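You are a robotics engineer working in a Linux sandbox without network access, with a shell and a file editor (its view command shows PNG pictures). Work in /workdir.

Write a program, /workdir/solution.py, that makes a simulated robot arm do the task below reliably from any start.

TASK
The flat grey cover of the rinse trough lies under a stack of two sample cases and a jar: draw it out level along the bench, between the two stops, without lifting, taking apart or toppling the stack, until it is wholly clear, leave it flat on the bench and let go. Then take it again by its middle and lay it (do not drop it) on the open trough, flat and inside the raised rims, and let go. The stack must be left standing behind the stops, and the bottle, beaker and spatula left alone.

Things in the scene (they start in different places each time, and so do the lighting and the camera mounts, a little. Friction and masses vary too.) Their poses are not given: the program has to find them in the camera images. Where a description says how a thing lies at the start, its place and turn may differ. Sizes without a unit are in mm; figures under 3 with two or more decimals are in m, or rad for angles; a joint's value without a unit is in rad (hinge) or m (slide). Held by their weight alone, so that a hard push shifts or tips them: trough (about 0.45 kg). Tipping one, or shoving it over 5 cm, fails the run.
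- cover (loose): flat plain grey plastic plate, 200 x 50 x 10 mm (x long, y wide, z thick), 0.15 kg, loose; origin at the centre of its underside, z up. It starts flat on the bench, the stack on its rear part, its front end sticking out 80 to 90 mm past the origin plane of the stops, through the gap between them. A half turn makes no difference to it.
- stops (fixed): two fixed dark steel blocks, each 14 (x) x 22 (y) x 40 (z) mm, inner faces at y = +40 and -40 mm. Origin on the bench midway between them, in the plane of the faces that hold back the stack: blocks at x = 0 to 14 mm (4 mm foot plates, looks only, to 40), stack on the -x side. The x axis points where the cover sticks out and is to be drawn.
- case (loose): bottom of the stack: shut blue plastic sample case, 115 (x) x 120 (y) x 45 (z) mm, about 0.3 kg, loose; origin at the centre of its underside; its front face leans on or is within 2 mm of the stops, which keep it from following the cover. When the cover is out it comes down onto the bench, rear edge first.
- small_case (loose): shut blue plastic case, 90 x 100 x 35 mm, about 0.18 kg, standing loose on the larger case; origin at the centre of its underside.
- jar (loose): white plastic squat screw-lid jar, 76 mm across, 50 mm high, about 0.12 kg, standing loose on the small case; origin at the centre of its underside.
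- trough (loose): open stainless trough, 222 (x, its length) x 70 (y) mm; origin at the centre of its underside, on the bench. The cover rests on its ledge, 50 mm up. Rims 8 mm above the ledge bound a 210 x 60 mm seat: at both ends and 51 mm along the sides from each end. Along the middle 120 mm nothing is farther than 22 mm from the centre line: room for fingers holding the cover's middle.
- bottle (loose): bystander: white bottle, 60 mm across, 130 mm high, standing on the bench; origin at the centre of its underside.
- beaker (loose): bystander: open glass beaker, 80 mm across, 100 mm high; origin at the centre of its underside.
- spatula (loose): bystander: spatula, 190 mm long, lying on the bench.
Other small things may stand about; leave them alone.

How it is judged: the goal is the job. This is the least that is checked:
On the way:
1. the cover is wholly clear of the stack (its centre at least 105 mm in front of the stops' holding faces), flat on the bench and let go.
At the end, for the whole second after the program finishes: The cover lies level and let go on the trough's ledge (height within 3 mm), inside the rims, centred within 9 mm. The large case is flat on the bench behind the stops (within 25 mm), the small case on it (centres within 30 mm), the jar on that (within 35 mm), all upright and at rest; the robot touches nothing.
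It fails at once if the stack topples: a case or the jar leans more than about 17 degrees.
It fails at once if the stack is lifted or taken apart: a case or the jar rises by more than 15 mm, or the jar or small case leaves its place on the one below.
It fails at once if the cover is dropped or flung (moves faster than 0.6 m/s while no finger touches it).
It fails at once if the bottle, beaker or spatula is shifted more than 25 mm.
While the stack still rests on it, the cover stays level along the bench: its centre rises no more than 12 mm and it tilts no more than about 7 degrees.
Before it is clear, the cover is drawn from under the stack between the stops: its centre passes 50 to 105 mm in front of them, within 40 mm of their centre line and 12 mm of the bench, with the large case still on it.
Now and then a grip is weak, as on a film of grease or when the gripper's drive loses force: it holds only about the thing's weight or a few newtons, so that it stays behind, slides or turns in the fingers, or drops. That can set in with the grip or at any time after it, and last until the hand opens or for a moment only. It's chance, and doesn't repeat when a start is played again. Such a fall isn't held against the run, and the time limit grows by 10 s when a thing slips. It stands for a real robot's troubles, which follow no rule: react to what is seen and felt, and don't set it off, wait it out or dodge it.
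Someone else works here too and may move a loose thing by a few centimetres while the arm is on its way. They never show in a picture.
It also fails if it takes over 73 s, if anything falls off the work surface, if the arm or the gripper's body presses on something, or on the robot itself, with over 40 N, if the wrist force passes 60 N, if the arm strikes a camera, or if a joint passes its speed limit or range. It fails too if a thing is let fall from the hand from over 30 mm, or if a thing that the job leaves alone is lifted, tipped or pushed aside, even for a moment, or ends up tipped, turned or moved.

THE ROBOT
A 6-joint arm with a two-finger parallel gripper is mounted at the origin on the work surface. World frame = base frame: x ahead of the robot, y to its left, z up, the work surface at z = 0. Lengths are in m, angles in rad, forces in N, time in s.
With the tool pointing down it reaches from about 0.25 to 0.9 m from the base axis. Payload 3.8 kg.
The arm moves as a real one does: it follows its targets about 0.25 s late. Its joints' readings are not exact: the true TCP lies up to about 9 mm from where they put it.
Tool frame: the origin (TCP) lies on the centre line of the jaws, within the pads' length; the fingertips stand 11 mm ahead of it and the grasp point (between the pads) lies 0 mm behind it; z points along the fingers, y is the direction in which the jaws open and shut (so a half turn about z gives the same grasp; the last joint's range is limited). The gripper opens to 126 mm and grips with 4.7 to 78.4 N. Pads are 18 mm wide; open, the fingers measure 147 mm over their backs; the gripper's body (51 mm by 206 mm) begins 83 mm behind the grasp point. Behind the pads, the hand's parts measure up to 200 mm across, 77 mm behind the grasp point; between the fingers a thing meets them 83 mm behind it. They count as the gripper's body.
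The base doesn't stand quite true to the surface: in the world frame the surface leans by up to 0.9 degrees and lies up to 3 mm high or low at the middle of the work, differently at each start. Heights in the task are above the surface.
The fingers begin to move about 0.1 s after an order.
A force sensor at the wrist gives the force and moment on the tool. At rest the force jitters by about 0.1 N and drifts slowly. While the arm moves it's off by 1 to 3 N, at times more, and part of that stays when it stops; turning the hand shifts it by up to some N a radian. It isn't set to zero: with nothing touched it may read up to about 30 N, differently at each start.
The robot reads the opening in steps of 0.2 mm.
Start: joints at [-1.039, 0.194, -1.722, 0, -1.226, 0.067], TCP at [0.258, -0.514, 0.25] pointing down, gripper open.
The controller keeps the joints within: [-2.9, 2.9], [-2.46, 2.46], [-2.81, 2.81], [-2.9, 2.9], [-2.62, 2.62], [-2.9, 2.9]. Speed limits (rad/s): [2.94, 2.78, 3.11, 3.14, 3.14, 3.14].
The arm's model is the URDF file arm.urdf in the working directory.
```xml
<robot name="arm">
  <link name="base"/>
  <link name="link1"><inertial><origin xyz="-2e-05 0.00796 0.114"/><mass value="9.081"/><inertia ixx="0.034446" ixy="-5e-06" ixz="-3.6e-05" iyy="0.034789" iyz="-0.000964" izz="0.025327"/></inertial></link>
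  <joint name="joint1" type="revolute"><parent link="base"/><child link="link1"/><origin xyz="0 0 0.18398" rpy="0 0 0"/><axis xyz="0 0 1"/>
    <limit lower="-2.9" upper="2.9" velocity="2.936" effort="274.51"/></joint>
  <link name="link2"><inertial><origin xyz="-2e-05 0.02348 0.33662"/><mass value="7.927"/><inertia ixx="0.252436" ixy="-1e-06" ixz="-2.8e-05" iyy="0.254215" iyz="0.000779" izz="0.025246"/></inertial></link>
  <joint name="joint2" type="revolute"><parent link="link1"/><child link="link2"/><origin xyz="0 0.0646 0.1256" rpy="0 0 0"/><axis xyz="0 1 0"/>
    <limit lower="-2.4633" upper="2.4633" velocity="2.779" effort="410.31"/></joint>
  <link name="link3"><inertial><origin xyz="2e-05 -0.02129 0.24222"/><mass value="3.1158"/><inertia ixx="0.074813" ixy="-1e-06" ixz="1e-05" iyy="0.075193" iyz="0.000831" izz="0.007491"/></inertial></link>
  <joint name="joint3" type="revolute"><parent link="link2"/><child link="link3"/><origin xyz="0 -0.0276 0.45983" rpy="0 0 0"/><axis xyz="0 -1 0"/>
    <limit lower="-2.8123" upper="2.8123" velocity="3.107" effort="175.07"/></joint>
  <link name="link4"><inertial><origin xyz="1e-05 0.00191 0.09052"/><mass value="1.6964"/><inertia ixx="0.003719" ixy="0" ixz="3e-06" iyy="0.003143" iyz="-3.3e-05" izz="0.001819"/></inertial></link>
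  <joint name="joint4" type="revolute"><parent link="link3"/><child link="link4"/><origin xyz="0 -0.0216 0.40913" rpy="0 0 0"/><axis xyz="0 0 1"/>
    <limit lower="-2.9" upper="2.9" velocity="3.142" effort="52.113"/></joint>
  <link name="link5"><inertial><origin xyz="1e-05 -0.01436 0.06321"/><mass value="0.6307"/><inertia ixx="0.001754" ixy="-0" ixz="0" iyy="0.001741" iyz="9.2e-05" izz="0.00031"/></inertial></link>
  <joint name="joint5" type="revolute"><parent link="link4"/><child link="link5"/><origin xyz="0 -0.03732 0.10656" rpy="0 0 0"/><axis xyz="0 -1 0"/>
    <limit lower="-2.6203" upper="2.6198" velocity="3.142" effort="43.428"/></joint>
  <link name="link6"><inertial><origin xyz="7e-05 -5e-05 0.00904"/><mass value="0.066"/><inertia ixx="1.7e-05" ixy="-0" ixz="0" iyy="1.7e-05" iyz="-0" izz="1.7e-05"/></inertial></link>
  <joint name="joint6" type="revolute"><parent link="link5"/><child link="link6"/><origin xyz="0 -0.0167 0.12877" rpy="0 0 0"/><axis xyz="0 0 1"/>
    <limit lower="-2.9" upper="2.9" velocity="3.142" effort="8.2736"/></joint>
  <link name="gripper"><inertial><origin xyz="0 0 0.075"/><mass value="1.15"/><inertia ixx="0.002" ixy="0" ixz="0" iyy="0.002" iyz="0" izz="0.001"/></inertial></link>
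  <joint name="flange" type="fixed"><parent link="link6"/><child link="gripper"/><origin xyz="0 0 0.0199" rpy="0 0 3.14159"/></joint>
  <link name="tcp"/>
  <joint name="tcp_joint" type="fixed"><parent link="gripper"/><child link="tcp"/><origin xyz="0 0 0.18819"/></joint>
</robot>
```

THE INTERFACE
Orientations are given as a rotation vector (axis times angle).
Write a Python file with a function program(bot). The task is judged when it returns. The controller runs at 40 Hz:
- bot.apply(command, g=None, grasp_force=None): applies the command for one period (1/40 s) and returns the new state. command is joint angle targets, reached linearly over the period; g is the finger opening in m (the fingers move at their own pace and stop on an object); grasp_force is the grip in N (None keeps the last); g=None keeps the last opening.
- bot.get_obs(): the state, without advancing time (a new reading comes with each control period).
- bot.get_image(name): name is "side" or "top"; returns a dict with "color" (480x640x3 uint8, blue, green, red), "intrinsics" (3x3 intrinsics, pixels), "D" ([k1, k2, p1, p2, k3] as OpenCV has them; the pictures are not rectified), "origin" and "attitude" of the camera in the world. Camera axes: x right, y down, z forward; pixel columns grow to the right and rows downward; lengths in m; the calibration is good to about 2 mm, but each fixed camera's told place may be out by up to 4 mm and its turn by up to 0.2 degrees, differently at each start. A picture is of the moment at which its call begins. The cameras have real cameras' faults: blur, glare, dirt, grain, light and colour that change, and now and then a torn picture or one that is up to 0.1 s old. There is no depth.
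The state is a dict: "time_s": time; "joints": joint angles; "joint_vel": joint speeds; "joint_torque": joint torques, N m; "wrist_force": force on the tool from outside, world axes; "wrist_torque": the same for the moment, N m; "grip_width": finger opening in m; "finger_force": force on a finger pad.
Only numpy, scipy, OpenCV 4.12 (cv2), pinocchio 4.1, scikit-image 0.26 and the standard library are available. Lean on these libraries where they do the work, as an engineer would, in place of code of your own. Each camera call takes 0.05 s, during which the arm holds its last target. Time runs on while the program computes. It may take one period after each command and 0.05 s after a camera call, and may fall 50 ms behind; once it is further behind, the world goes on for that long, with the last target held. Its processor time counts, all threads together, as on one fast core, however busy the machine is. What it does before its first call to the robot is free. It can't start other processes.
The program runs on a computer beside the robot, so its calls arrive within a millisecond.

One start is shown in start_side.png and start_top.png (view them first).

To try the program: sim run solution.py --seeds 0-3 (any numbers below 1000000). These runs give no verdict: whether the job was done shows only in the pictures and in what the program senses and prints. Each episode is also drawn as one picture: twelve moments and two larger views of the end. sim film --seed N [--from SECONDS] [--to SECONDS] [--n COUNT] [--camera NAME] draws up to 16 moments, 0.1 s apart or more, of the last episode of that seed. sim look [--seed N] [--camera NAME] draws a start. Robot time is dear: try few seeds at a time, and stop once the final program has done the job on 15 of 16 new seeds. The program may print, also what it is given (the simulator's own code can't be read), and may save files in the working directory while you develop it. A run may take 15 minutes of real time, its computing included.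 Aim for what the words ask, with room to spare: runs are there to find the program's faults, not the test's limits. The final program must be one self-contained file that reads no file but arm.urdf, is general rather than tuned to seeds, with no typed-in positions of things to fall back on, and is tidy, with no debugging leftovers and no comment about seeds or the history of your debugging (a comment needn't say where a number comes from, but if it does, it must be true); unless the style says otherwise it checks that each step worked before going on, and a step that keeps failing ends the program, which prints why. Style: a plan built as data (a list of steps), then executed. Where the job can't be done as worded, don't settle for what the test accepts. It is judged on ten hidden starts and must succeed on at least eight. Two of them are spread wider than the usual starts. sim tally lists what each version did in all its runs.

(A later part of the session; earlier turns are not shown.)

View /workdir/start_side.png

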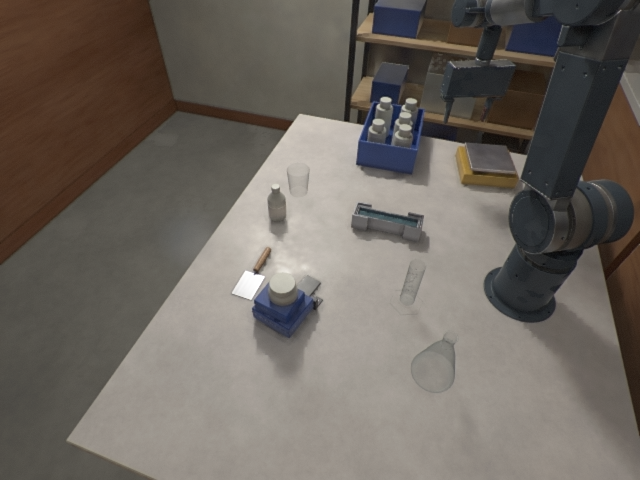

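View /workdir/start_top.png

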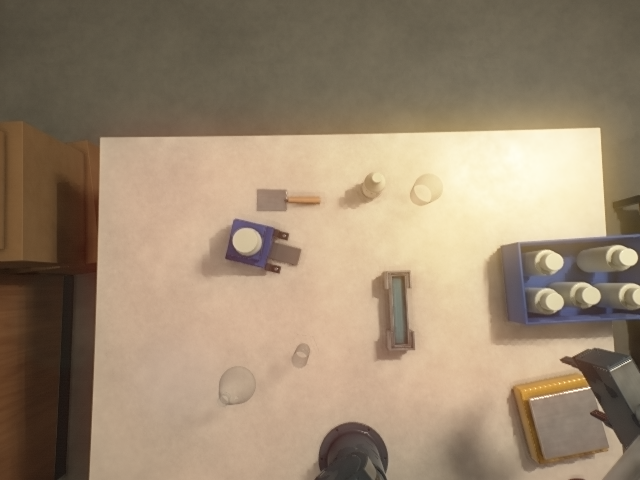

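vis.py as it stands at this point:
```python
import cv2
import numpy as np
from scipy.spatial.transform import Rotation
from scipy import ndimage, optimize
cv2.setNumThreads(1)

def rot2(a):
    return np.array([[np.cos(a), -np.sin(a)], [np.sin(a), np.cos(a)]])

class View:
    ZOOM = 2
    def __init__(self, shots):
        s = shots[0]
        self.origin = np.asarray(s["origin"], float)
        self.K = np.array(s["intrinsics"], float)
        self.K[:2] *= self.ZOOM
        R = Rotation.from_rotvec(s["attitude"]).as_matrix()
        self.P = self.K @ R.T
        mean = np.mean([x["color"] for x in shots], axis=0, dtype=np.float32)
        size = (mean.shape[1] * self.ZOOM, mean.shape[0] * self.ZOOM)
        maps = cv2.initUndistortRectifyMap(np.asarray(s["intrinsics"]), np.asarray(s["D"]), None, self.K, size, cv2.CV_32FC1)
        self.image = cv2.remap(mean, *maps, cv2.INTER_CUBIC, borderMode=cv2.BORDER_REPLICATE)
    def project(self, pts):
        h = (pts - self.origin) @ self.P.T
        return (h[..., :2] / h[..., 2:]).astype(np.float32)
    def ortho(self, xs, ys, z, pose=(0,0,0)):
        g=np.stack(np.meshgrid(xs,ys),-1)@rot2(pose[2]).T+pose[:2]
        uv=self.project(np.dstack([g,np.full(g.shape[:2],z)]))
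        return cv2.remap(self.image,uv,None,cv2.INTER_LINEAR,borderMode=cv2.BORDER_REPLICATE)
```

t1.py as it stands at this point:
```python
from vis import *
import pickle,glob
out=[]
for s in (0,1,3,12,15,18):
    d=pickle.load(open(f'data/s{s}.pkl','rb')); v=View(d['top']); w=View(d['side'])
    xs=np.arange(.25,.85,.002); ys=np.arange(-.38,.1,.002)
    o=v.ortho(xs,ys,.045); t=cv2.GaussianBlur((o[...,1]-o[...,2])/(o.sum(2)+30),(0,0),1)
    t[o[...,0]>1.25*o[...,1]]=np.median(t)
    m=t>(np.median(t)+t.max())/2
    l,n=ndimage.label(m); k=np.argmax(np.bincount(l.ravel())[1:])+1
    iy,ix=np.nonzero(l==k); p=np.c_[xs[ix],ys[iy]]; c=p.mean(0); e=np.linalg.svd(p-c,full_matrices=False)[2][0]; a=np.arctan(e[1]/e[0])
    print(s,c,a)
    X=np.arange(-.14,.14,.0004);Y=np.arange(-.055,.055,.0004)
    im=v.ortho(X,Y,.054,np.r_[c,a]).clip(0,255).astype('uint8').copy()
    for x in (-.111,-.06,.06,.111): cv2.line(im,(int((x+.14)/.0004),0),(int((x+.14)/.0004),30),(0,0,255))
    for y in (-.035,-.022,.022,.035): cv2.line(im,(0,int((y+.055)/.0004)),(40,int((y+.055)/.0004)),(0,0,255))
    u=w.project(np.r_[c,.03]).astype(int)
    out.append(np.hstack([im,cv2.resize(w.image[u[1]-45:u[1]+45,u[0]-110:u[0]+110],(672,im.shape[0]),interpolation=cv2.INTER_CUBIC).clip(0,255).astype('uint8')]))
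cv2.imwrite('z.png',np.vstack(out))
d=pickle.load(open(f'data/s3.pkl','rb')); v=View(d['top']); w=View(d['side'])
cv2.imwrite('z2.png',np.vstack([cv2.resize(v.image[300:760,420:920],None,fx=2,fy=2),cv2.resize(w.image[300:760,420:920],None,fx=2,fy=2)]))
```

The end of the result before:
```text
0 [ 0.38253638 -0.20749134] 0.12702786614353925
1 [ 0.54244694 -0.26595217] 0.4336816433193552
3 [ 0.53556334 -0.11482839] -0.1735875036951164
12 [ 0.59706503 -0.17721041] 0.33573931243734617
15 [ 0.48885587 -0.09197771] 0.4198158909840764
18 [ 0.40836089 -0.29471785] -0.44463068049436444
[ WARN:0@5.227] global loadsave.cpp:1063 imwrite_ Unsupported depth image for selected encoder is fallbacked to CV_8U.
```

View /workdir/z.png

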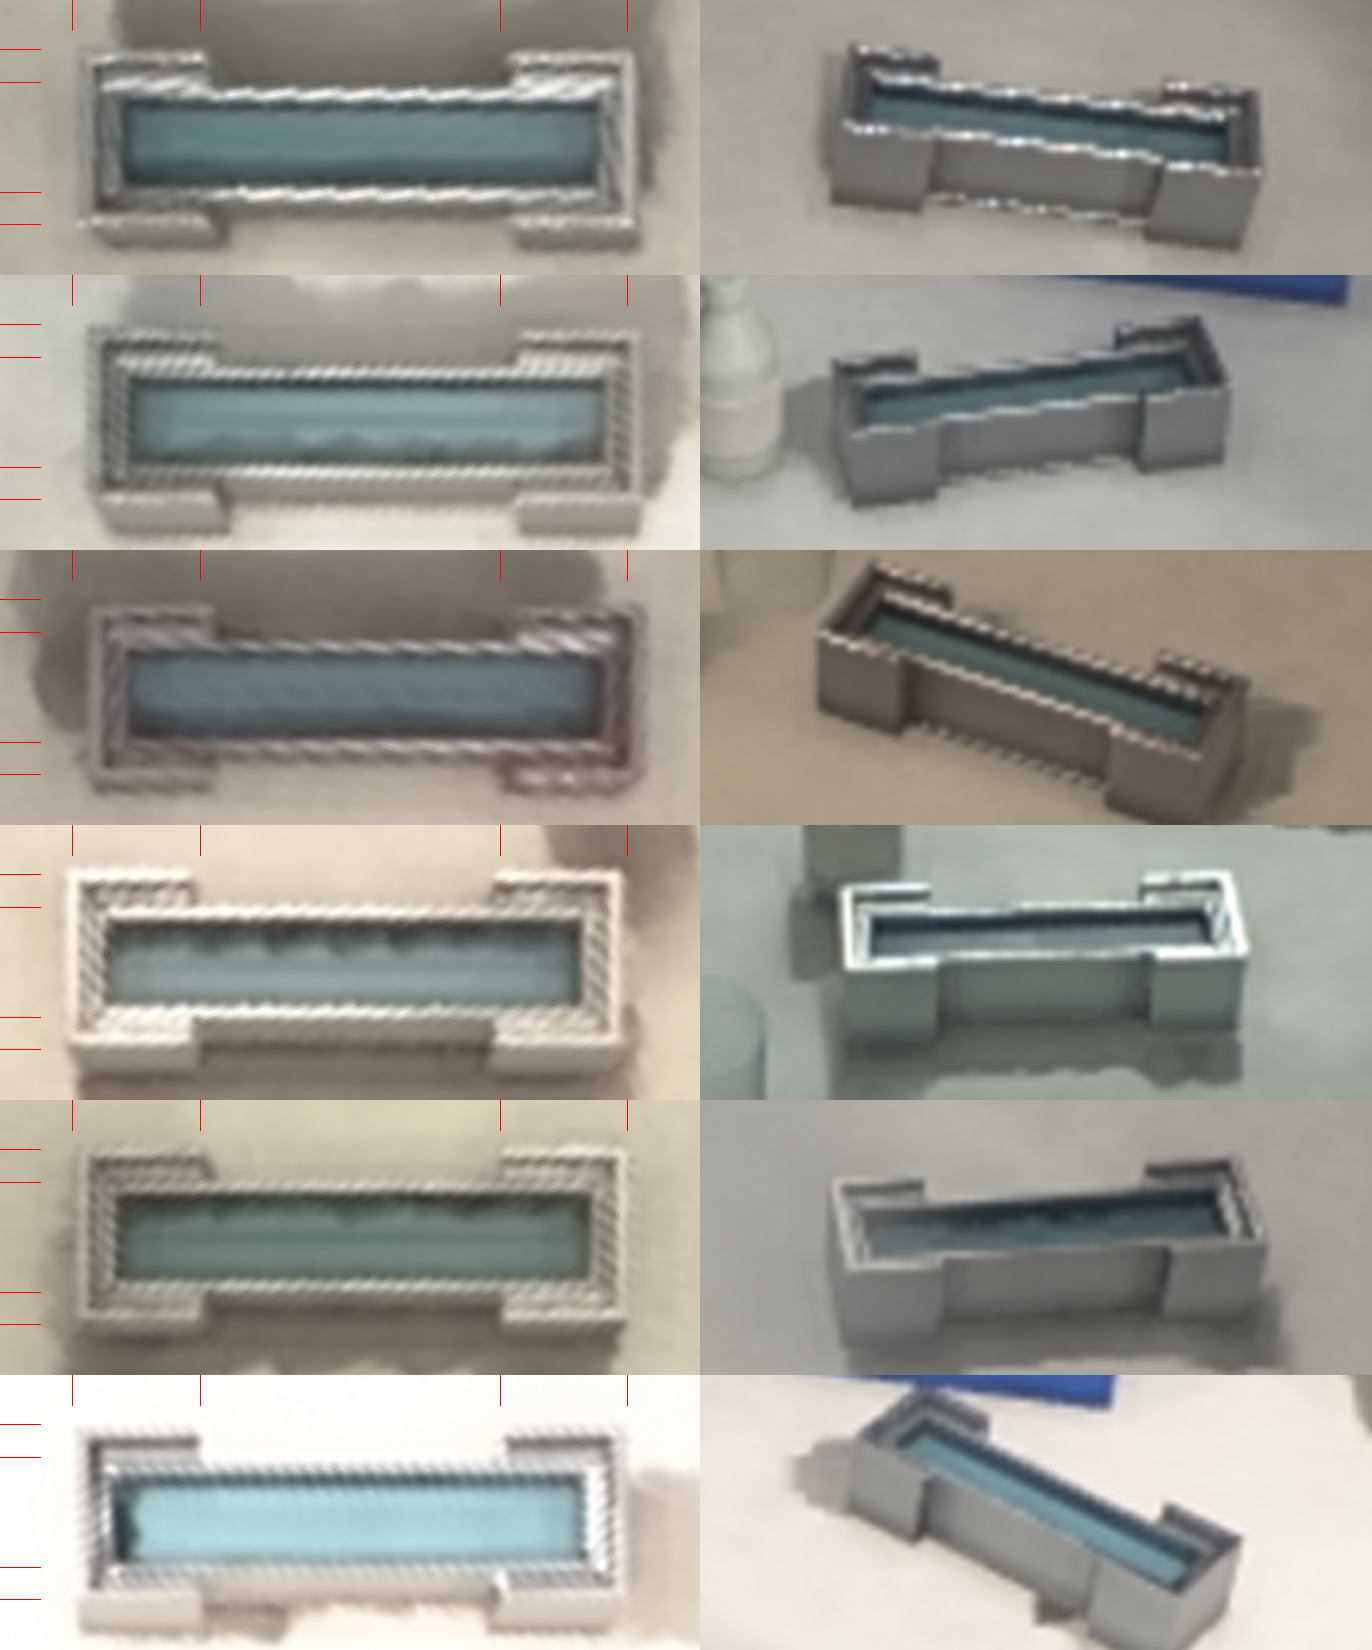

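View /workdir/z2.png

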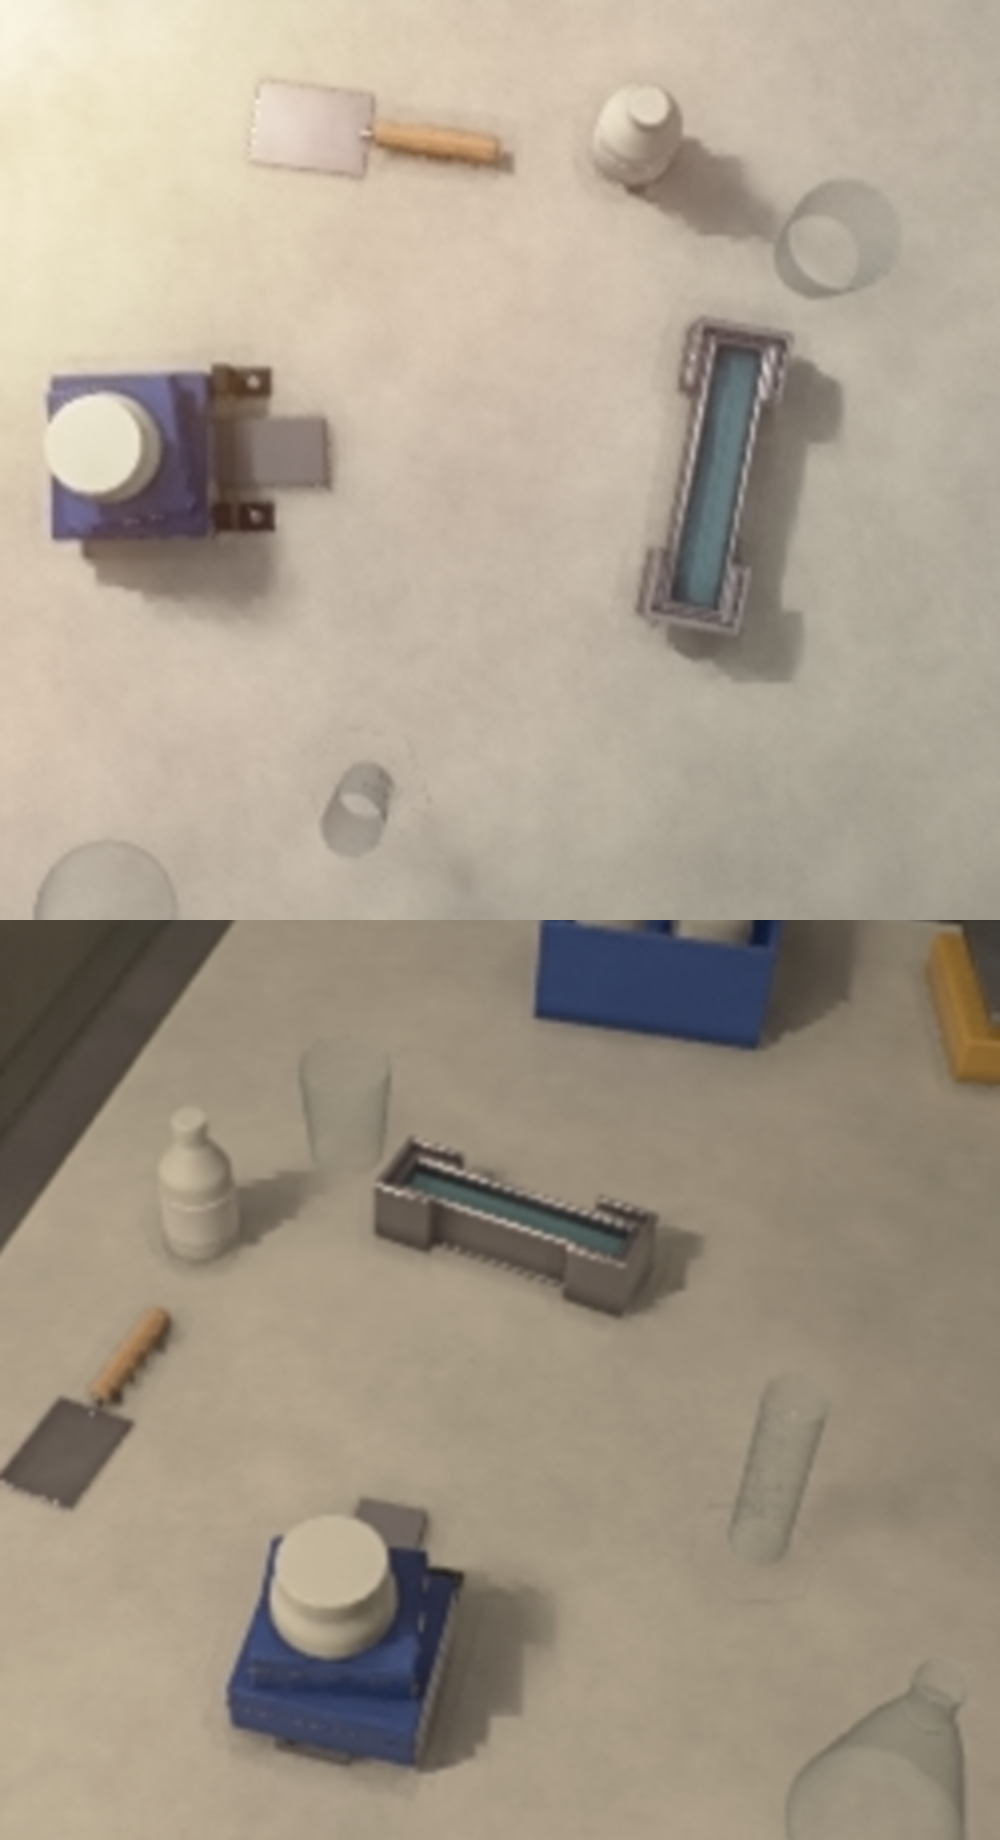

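```bash
cd /workdir; cat > vis.py <<'E'
import cv2
import numpy as np
from scipy import ndimage, optimize
from scipy.spatial.transform import Rotation

cv2.setNumThreads(1)

COVER_LENGTH, COVER_WIDTH, COVER_THICK = 0.200, 0.050, 0.010
LEDGE_Z, RIM_Z = 0.050, 0.058
WORK_X, WORK_Y = (0.20, 0.90), (-0.50, 0.50)  # searched part of the bench

# ---------------------------------------------------------------- planar poses
# A pose is (x, y, yaw). All helpers broadcast over leading axes.


def compose(a, b):
    """Pose b, given in frame a, expressed in a's parent frame."""
    a, b = np.asarray(a, float), np.asarray(b, float)
    c, s = np.cos(a[..., 2]), np.sin(a[..., 2])
    return np.stack([a[..., 0] + c * b[..., 0] - s * b[..., 1],
                     a[..., 1] + s * b[..., 0] + c * b[..., 1],
                     a[..., 2] + b[..., 2]], axis=-1)


def relative(a, b):
    """Pose b expressed in frame a."""
    a = np.asarray(a, float)
    return compose(a * (0, 0, -1), (np.asarray(b, float) - a) + a * 0) + (0, 0, 0) if False else \
        compose(a * (0, 0, -1), np.asarray(b, float) - a * (1, 1, 0))


def facing(pose, yaw):
    """The same pose of a thing that looks alike after a half turn, with its yaw nearest to `yaw`."""
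    return np.array([pose[0], pose[1], yaw + (pose[2] - yaw + np.pi / 2) % np.pi - np.pi / 2])


def grid(*axes):
    return np.stack(np.meshgrid(*axes, indexing="ij"), axis=-1).reshape(-1, len(axes))


def span(half, step):
    count = int(round(half / step))
    return np.arange(-count, count + 1) * step


# ---------------------------------------------------------------- vision
# How log(B, G, R) changes from the inner to the outer side of an edge.
DARK = np.array([1, 1, 1]) / 3
TEAL = np.array([0, -2, 2])
BLUE = np.array([-1, 0.5, 0.5])
ORANGE = np.array([1, 0, -1])
ANY = np.zeros(3)
SAMPLES = 6  # sample pairs along one edge


def line(a, b, normal, kind, reach):
    """Straight edge from a to b, sampled `reach` to either side along the outward normal."""
    points = np.linspace(a, b, 2 * SAMPLES + 1)[1::2]
    step = reach * np.array([normal[0], normal[1], 0])
    return points - step, points + step, kind


def arc(z, radius, start, stop, kind, reach):
    angles = np.linspace(start, stop, 2 * SAMPLES + 1)[1::2]
    out = np.stack([np.cos(angles), np.sin(angles), 0 * angles], axis=-1)
    return (radius - reach) * out + (0, 0, z), (radius + reach) * out + (0, 0, z), kind


def sides(x0, x1, y, z, kind, reach, pieces=1):
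    """Edges along x at +y and -y."""
    cuts = np.linspace(x0, x1, pieces + 1)
    return [line((a, s * y, z), (b, s * y, z), (0, s), kind, reach)
            for a, b in zip(cuts, cuts[1:]) for s in (1, -1)]


def end(x, y0, y1, z, sign, kind, reach):
    """Edge along y, facing `sign` along x."""
    return [line((x, y0, z), (x, y1, z), (sign, 0), kind, reach)]


class Model:
    """Edges of a thing in its own frame; contrast well above `level` counts as a seen edge."""

    def __init__(self, edges, level):
        self.points = np.array([e[:2] for e in edges], np.float32)
        self.kinds = np.array([e[2] for e in edges], np.float32)
        self.unsigned = ~self.kinds.any(axis=1)
        self.level = level

    def rate(self, contrast, sharp=False):
        """Score of colour contrasts shaped (..., edge, 3); 1 is a perfect match unless `sharp`."""
        value = np.einsum("...ec,ec->...e", contrast, self.kinds)
        free = contrast[..., self.unsigned, :]
        value[..., self.unsigned] = np.sqrt(np.einsum("...c,...c", free, free) / 3)
        value /= self.level
        return (np.arcsinh(value) if sharp else np.tanh(value)).mean(axis=-1)


class View:
    """Several frames of one camera, averaged, undistorted and in log intensity."""
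    ZOOM = 2

    def __init__(self, shots):
        shot = shots[0]
        frames = np.array([s["color"] for s in shots])
        total = frames.sum(axis=0, dtype=np.float32) - frames.max(axis=0) - frames.min(axis=0)
        image = np.log(total / (len(shots) - 2) + 10)
        intrinsics = np.asarray(shot["intrinsics"], float)
        zoomed = np.diag([self.ZOOM, self.ZOOM, 1.0]) @ intrinsics
        size = (image.shape[1] * self.ZOOM, image.shape[0] * self.ZOOM)
        maps = cv2.initUndistortRectifyMap(intrinsics, np.asarray(shot["D"], float), None, zoomed, size, cv2.CV_32FC1)
        self.image = cv2.remap(image, *maps, cv2.INTER_CUBIC, borderMode=cv2.BORDER_REPLICATE)
        self.origin = np.asarray(shot["origin"], float)
        self.matrix = zoomed @ Rotation.from_rotvec(shot["attitude"]).as_matrix().T

    def pixels(self, points, poses, z):
        """Pixel coordinates, shaped (pose, point, 2), of local points at each pose and height z."""
        poses = np.atleast_2d(poses)
        turns = Rotation.from_rotvec(poses * (0, 0, 1)).as_matrix()
        shifts = (poses * (1, 1, 0) + (0, 0, z) - self.origin) @ self.matrix.T
        maps = np.concatenate([self.matrix @ turns, shifts[..., None]], axis=-1).astype(np.float32)
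        points = points.reshape(-1, 3)
        rays = maps.reshape(-1, 4) @ np.c_[points, np.ones(len(points))].T.astype(np.float32)
        rays = rays.reshape(len(poses), 3, -1)
        return np.stack([rays[:, 0] / rays[:, 2], rays[:, 1] / rays[:, 2]], axis=-1)

    def sample(self, pixels):
        return cv2.remap(self.image, pixels, None, cv2.INTER_LINEAR, borderMode=cv2.BORDER_REPLICATE)

    def score(self, model, poses, z=0.0, sharp=False):
        values = self.sample(self.pixels(model.points, poses, z))
        weights = np.kron(np.repeat([-1, 1], SAMPLES)[:, None] / SAMPLES, np.eye(3)).astype(np.float32)
        contrast = values.reshape(-1, 6 * SAMPLES) @ weights
        return model.rate(contrast.reshape(len(values), -1, 3), sharp)

    def scan(self, model, turn, z=0.0, count=4, cell=0.005):
        """Best distinct poses of a flat model anywhere on the bench, with yaws over the range `turn`."""
        height = model.points[..., 2].mean()
        pad = int(np.linalg.norm(model.points[..., :2], axis=-1).max() / cell) + 2
        xs, ys = (np.arange(lo - pad * cell, hi + pad * cell, cell) for lo, hi in (WORK_X, WORK_Y))
        pixels = self.pixels(grid(xs, ys, [height]), np.zeros(3), z).reshape(len(xs), len(ys), 2)
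        plan = cv2.remap(cv2.blur(self.image, (3, 3)), pixels, None, cv2.INTER_LINEAR)
        rows, cols = len(xs) - 2 * pad, len(ys) - 2 * pad
        yaws = np.arange(0, turn, np.radians(6))
        scores = []
        for yaw in yaws:
            cells = np.rint(compose((0, 0, yaw), model.points[:, :, 1::3])[..., :2] / cell).astype(int) + pad
            contrast = np.zeros((len(cells), rows, cols, 3), np.float32)
            for total, (inner, outer) in zip(contrast, cells):
                for (i, j), (k, m) in zip(inner, outer):
                    total += plan[k:k + rows, m:m + cols]
                    total -= plan[i:i + rows, j:j + cols]
            scores.append(model.rate(np.moveaxis(contrast, 0, 2) / cells.shape[2]))
        best, which = np.max(scores, axis=0), np.argmax(scores, axis=0)
        peaks = np.argwhere(best == ndimage.maximum_filter(best, 7))
        peaks = peaks[np.argsort(-best[tuple(peaks.T)])[:count]]
        return [np.array([xs[i + pad], ys[j + pad], yaws[which[i, j]]]) for i, j in peaks]

    def fit(self, model, pose, reach, z=0.0):
        """Pose near `pose`, within `reach` = (along, across, turn), and its score."""
        reach = np.asarray(reach, float)
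        for step in ((0.002, 0.002, 0.025), (0.0007, 0.0007, 0.008), (0.0002, 0.0002, 0.002)):
            poses = compose(pose, grid(*map(span, reach, step)))
            pose = poses[np.argmax(self.score(model, poses, z, sharp=True))]
            reach = np.minimum(reach, 1.5 * np.array(step))
        return pose, float(self.score(model, pose, z)[0])


def trough_models():
    rough = sides(-0.09, 0.09, 0.017, LEDGE_Z, TEAL, 0.007, 2) + sides(-0.09, 0.09, 0.015, LEDGE_Z, DARK, 0.005)
    fine = sides(-0.09, 0.09, 0.017, LEDGE_Z, DARK, 0.0025, 4) + sides(-0.058, 0.058, 0.022, LEDGE_Z, -DARK, 0.0025, 2)
    for s in (1, -1):
        rough += end(s * 0.094, -0.012, 0.012, LEDGE_Z, s, TEAL, 0.008)
        fine += sides(s * 0.063, s * 0.104, 0.030, RIM_Z, DARK, 0.0025)
        fine += sides(s * 0.063, s * 0.108, 0.035, RIM_Z, -DARK, 0.0025)
        fine += 2 * end(s * 0.094, -0.014, 0.014, LEDGE_Z, s, DARK, 0.0025)
        for y in (-0.028, 0.0):
            fine += end(s * 0.1055, y, y + 0.028, RIM_Z, s, DARK, 0.0025)
            fine += end(s * 0.111, y, y + 0.028, RIM_Z, s, -DARK, 0.0025)
    return Model(rough, 0.25), Model(fine, 0.12)


def stops_model(reach):
    edges = []
    for s in (1, -1):
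        edges += [line((0.016, s * y, 0.004), (0.038, s * y, 0.004), (0, s * n), DARK, reach)
                  for y, n in ((0.040, -1), (0.062, 1))]
        edges += end(0.040, s * 0.042, s * 0.060, 0.004, 1, DARK, reach)
        edges += [line((-0.10, s * 0.06, 0.05), (-0.01, s * 0.06, 0.05), (0, s), BLUE, 0.016)]
    edges += end(0.0, -0.03, 0.03, 0.03, 1, BLUE, 0.016)
    return Model(edges, 0.3)


def cover_model(eye, reach, stretches=((-0.1, 0.1),)):
    """Outline of the given stretches of the cover's length, as seen from `eye` in the cover's frame."""
    edges = []
    for x0, x1 in stretches:
        cuts = np.linspace(x0, x1, int(np.ceil((x1 - x0) / 0.035)) + 1)
        for s in (1, -1):
            y, z = s * COVER_WIDTH / 2, COVER_THICK * (s * eye[1] < COVER_WIDTH / 2)
            edges += [line((a, y, z), (b, y, z), (0, s), ANY, reach) for a, b in zip(cuts, cuts[1:])]
            if max(s * x0, s * x1) >= COVER_LENGTH / 2:
                z = COVER_THICK * (s * eye[0] < COVER_LENGTH / 2)
                for y in (-0.022, 0.0):
                    edges += end(s * COVER_LENGTH / 2, y, y + 0.022, z, s, ANY, reach)
    return Model(edges, 0.12)


def spatula_model():
    edges = sides(0.01, 0.09, 0.009, 0.01, ORANGE, 0.008, 2) + end(0.098, -0.004, 0.004, 0.01, 1, ORANGE, 0.01)
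    return Model(edges + sides(-0.085, -0.015, 0.031, 0.0, ANY, 0.006), 0.2)


def upright_model(radii, height, kind, cap=None):
    """Outline of a round standing thing, seen looking along +x."""
    reach, (foot, top) = 0.004, radii
    edges = [line((0, s * r0, z0), (0, s * r1, z1), (0, s), kind, reach) for s in (1, -1)
             for r0, z0, r1, z1 in ((foot, 0, (foot + top) / 2, height / 2), ((foot + top) / 2, height / 2, top, height))]
    for a in np.array([-1.5, -0.5, 0.5]) * np.pi / 3:
        edges += [arc(height, top, a, a + np.pi / 3, kind, reach), arc(0, foot, a + np.pi, a + 4 * np.pi / 3, kind, reach)]
    if cap:
        edges += [arc(cap[1], cap[0], a, a + np.pi / 2, kind, reach) for a in np.arange(4) * np.pi / 2]
    return Model(edges, 0.05)


TROUGH_ROUGH, TROUGH_FINE = trough_models()
STOPS_ROUGH, STOPS_FINE = stops_model(0.006), stops_model(0.003)
SPATULA = spatula_model()
NEAR = (0.010, 0.008, 0.08)


def find(view, rough, fine, turn):
    return max((view.fit(fine, pose, NEAR) for pose in view.scan(rough, turn)),
               key=lambda fit: fit[1] + view.score(rough, fit[0])[0])


def eye_in(view, pose):
    return relative(pose, view.origin)


def find_cover_end(view, stops):
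    guess = compose(stops, (-0.015, 0, 0))
    return view.fit(cover_model(eye_in(view, guess), 0.003, [(0.035, 0.1)]), guess, (0.008, 0.012, 0.08))


def find_upright(views, model, taken, cell=0.006):
    """Place of a round standing thing, away from the `taken` places, where both cameras agree best."""
    xs, ys = np.arange(*WORK_X, cell), np.arange(*WORK_Y, cell)
    places = grid(xs, ys)
    votes = []
    for view in views:
        away = places - view.origin[:2]
        score = view.score(model, np.c_[places, np.arctan2(away[:, 1], away[:, 0])])
        votes.append(ndimage.maximum_filter(score.reshape(len(xs), len(ys)), 3) * 0.8 + 0.2 * score.reshape(len(xs), len(ys)))
    total = np.sqrt(np.prod(np.clip(votes, 0, None), axis=0)).ravel()
    total[taken(places)] = 0
    return places[np.argmax(total)], total.max()
E
cat > t2.py <<'E'
from vis import *
import pickle,glob,time,sys
def show(v):
    return (np.exp(v.image)-10).clip(0,255).astype('uint8')
def draw(im,v,m,p,col,z=0):
    for u in v.pixels(m.points.mean(1),p,z)[0]: im[int(u[1]+.5),int(u[0]+.5)]=col
UP={'bottle':upright_model((.03,.03),.08,ANY,(.013,.13)),'beaker':upright_model((.035,.04),.1,DARK),'cyl':upright_model((.017,.017),.16,DARK)}
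if __name__=='__main__':
  out=[];out2=[]
  for s in (0,1,2,3,4,6,8,9,11,12,13,15,16,17,18,20):
    d=pickle.load(open(f'data/s{s}.pkl','rb')); t=[time.process_time()]; v=View(d['top']); w=View(d['side']); t.append(time.process_time())
    tr=find(v,TROUGH_ROUGH,TROUGH_FINE,np.pi); t.append(time.process_time())
    st=find(v,STOPS_ROUGH,STOPS_FINE,2*np.pi); t.append(time.process_time())
    cv=find_cover_end(v,st[0]); sp=find(v,SPATULA,SPATULA,2*np.pi); t.append(time.process_time())
    def taken(p):
        p=np.c_[p,0*p[:,0]];a=np.abs(relative(tr[0],p));b=np.abs(relative(st[0],p)+(.02,0,0))
        return ((a[:,0]<.125)&(a[:,1]<.05))|((b[:,0]<.115)&(b[:,1]<.08))
    up={k:find_upright((v,w),m,taken) for k,m in UP.items()}; t.append(time.process_time())
    ts=w.fit(TROUGH_FINE,tr[0],(.012,.016,.03))
    print(s,'tr %.2f st %.2f cv %.2f sp %.2f'%(tr[1],st[1],cv[1],sp[1]),(relative(st[0],cv[0])*1000).round(0),(relative(tr[0],ts[0])*1000).round(1),round(ts[1],2),{k:(u[0].round(3),round(float(u[1]),2)) for k,u in up.items()},np.diff(t).round(2))
    for vv,o in ((v,out),(w,out2)):
        im=show(vv); draw(im,vv,TROUGH_FINE,tr[0],(0,0,255));draw(im,vv,STOPS_FINE,st[0],(0,0,255));draw(im,vv,cover_model((0,0),.003,[(.035,.1)]),cv[0],(0,255,0));draw(im,vv,SPATULA,sp[0],(255,0,0))
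        for (k,u),c in zip(up.items(),((0,0,255),(255,0,0),(255,0,255))):
            a=u[0]-vv.origin[:2]; draw(im,vv,UP[k],np.r_[u[0],np.arctan2(a[1],a[0])],c)
        o.append(im[310:770,380:940] if vv is v else im[280:700,420:980])
  for o,n in ((out,'z'),(out2,'z2')): cv2.imwrite(n+'.png',np.vstack([np.hstack(o[r*4:r*4+4]) for r in range(4)]))
E
export OMP_NUM_THREADS=1 OPENBLAS_NUM_THREADS=1; python3 t2.py
```

View /workdir/z.png

```text
0 tr 0.88 st 0.64 cv 0.64 sp 0.64 [ -6.  -5. 125.] [6.7 3.8 6. ] 0.61 {'bottle': (array([ 0.584, -0.464]), 0.87), 'beaker': (array([ 0.584, -0.464]), 0.75), 'cyl': (array([ 0.584, -0.446]), 0.84)} [0.97 0.48 0.3  0.36 1.83]
1 tr 0.82 st 0.91 cv 0.94 sp 0.84 [-13.  -4.  40.] [12.4 -5.3 19. ] 0.48 {'bottle': (array([ 0.716, -0.212]), 0.87), 'beaker': (array([ 0.788, -0.044]), 0.83), 'cyl': (array([ 0.584, -0.446]), 0.83)} [0.15 0.24 0.29 0.29 2.74]
2 tr 0.77 st 0.94 cv 0.99 sp 0.85 [-12.  -3.  47.] [  2.5  10.7 -10. ] 0.31 {'bottle': (array([ 0.584, -0.458]), 0.88), 'beaker': (array([0.74 , 0.034]), 0.81), 'cyl': (array([ 0.41 , -0.452]), 0.88)} [0.12 0.27 0.36 0.32 1.17]
3 tr 0.83 st 0.89 cv 0.81 sp 0.78 [-16.  -6.  24.] [  0.9  -4.5 -15. ] 0.61 {'bottle': (array([ 0.794, -0.05 ]), 0.94), 'beaker': (array([ 0.716, -0.2  ]), 0.75), 'cyl': (array([ 0.488, -0.458]), 0.78)} [0.11 0.27 0.32 0.27 2.63]
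4 tr 0.45 st 0.92 cv 0.99 sp 0.90 [-13.  -1.  -9.] [ 9.5 17.6 15. ] 0.29 {'bottle': (array([ 0.578, -0.47 ]), 0.88), 'beaker': (array([ 0.566, -0.464]), 0.82), 'cyl': (array([ 0.584, -0.452]), 0.83)} [0.08 0.22 0.27 0.25 2.75]
6 tr 0.54 st 0.98 cv 0.98 sp 0.85 [ -9.   4. -10.] [-10.3   2.3  -4. ] 0.35 {'bottle': (array([ 0.788, -0.032]), 0.88), 'beaker': (array([ 0.566, -0.482]), 0.81), 'cyl': (array([ 0.584, -0.458]), 0.89)} [0.09 0.21 0.26 0.26 2.41]
8 tr 0.54 st 0.97 cv 0.98 sp 0.74 [-11.   0. -12.] [ 1.3  3.3 14. ] 0.34 {'bottle': (array([ 0.752, -0.218]), 0.89), 'beaker': (array([ 0.566, -0.476]), 0.77), 'cyl': (array([ 0.584, -0.458]), 0.75)} [0.09 0.24 0.29 0.25 2.62]
9 tr 0.83 st 0.93 cv 0.84 sp 0.68 [-10.  -3.  99.] [ 1.5 11.1 13. ] 0.48 {'bottle': (array([ 0.584, -0.464]), 0.88), 'beaker': (array([ 0.578, -0.464]), 0.7), 'cyl': (array([ 0.41 , -0.458]), 0.82)} [0.08 0.23 0.26 0.28 0.63]
11 tr 0.48 st 0.90 cv 0.98 sp 0.74 [-19.   5. -20.] [-4.   2.5 -6. ] 0.4 {'bottle': (array([ 0.578, -0.476]), 0.85), 'beaker': (array([ 0.566, -0.47 ]), 0.7), 'cyl': (array([ 0.584, -0.458]), 0.72)} [0.11 0.23 0.29 0.22 1.71]
12 tr 0.95 st 0.98 cv 0.99 sp 0.78 [-16.  -3.   2.] [ 2.9 -5.3 -4. ] 0.91 {'bottle': (array([ 0.668, -0.098]), 0.96), 'beaker': (array([ 0.74 , -0.002]), 0.8), 'cyl': (array([ 0.656, -0.08 ]), 0.72)} [0.08 0.2  0.28 0.26 0.96]
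13 tr 0.82 st 0.86 cv 0.94 sp 0.76 [-16.   6. -57.] [ 6.7  1.3 12. ] 0.54 {'bottle': (array([ 0.578, -0.464]), 0.87), 'beaker': (array([ 0.764, -0.266]), 0.83), 'cyl': (array([ 0.584, -0.452]), 0.84)} [0.1  0.24 0.31 0.29 0.52]
15 tr 0.86 st 0.94 cv 0.99 sp 0.80 [ -5.  -7. 117.] [-1.1  6.4 -8. ] 0.64 {'bottle': (array([ 0.776, -0.008]), 0.94), 'beaker': (array([ 0.77 , -0.194]), 0.85), 'cyl': (array([ 0.578, -0.44 ]), 0.77)} [0.09 0.24 0.28 0.26 1.89]
16 tr 0.89 st 0.98 cv 0.98 sp 0.75 [-12.  -4.  21.] [-7.3  5.8 -4. ] 0.79 {'bottle': (array([ 0.704, -0.026]), 0.89), 'beaker': (array([ 0.77 , -0.236]), 0.86), 'cyl': (array([ 0.59 , -0.422]), 0.77)} [0.1  0.24 0.26 0.23 0.5 ]
17 tr 0.78 st 0.96 cv 0.95 sp 0.90 [-14.   3. -38.] [ 6.2  4.2 -4. ] 0.45 {'bottle': (array([ 0.59 , -0.488]), 0.87), 'beaker': (array([ 0.728, -0.242]), 0.81), 'cyl': (array([ 0.398, -0.452]), 0.85)} [0.08 0.23 0.25 0.26 2.74]
18 tr 0.51 st 0.97 cv 0.83 sp 0.73 [-9.  4. -4.] [-15.8  -7.1 -11. ] 0.22 {'bottle': (array([ 0.578, -0.464]), 0.91), 'beaker': (array([ 0.47 , -0.476]), 0.74), 'cyl': (array([ 0.404, -0.458]), 0.77)} [0.09 0.22 0.27 0.26 1.3 ]
20 tr 0.59 st 0.94 cv 0.99 sp 0.79 [-15.  -3.  12.] [ -4.2  -2.2 -15. ] 0.33 {'bottle': (array([ 0.746, -0.29 ]), 0.89), 'beaker': (array([ 0.572, -0.47 ]), 0.76), 'cyl': (array([ 0.398, -0.464]), 0.79)} [0.08 0.2  0.26 0.24 0.91]
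```

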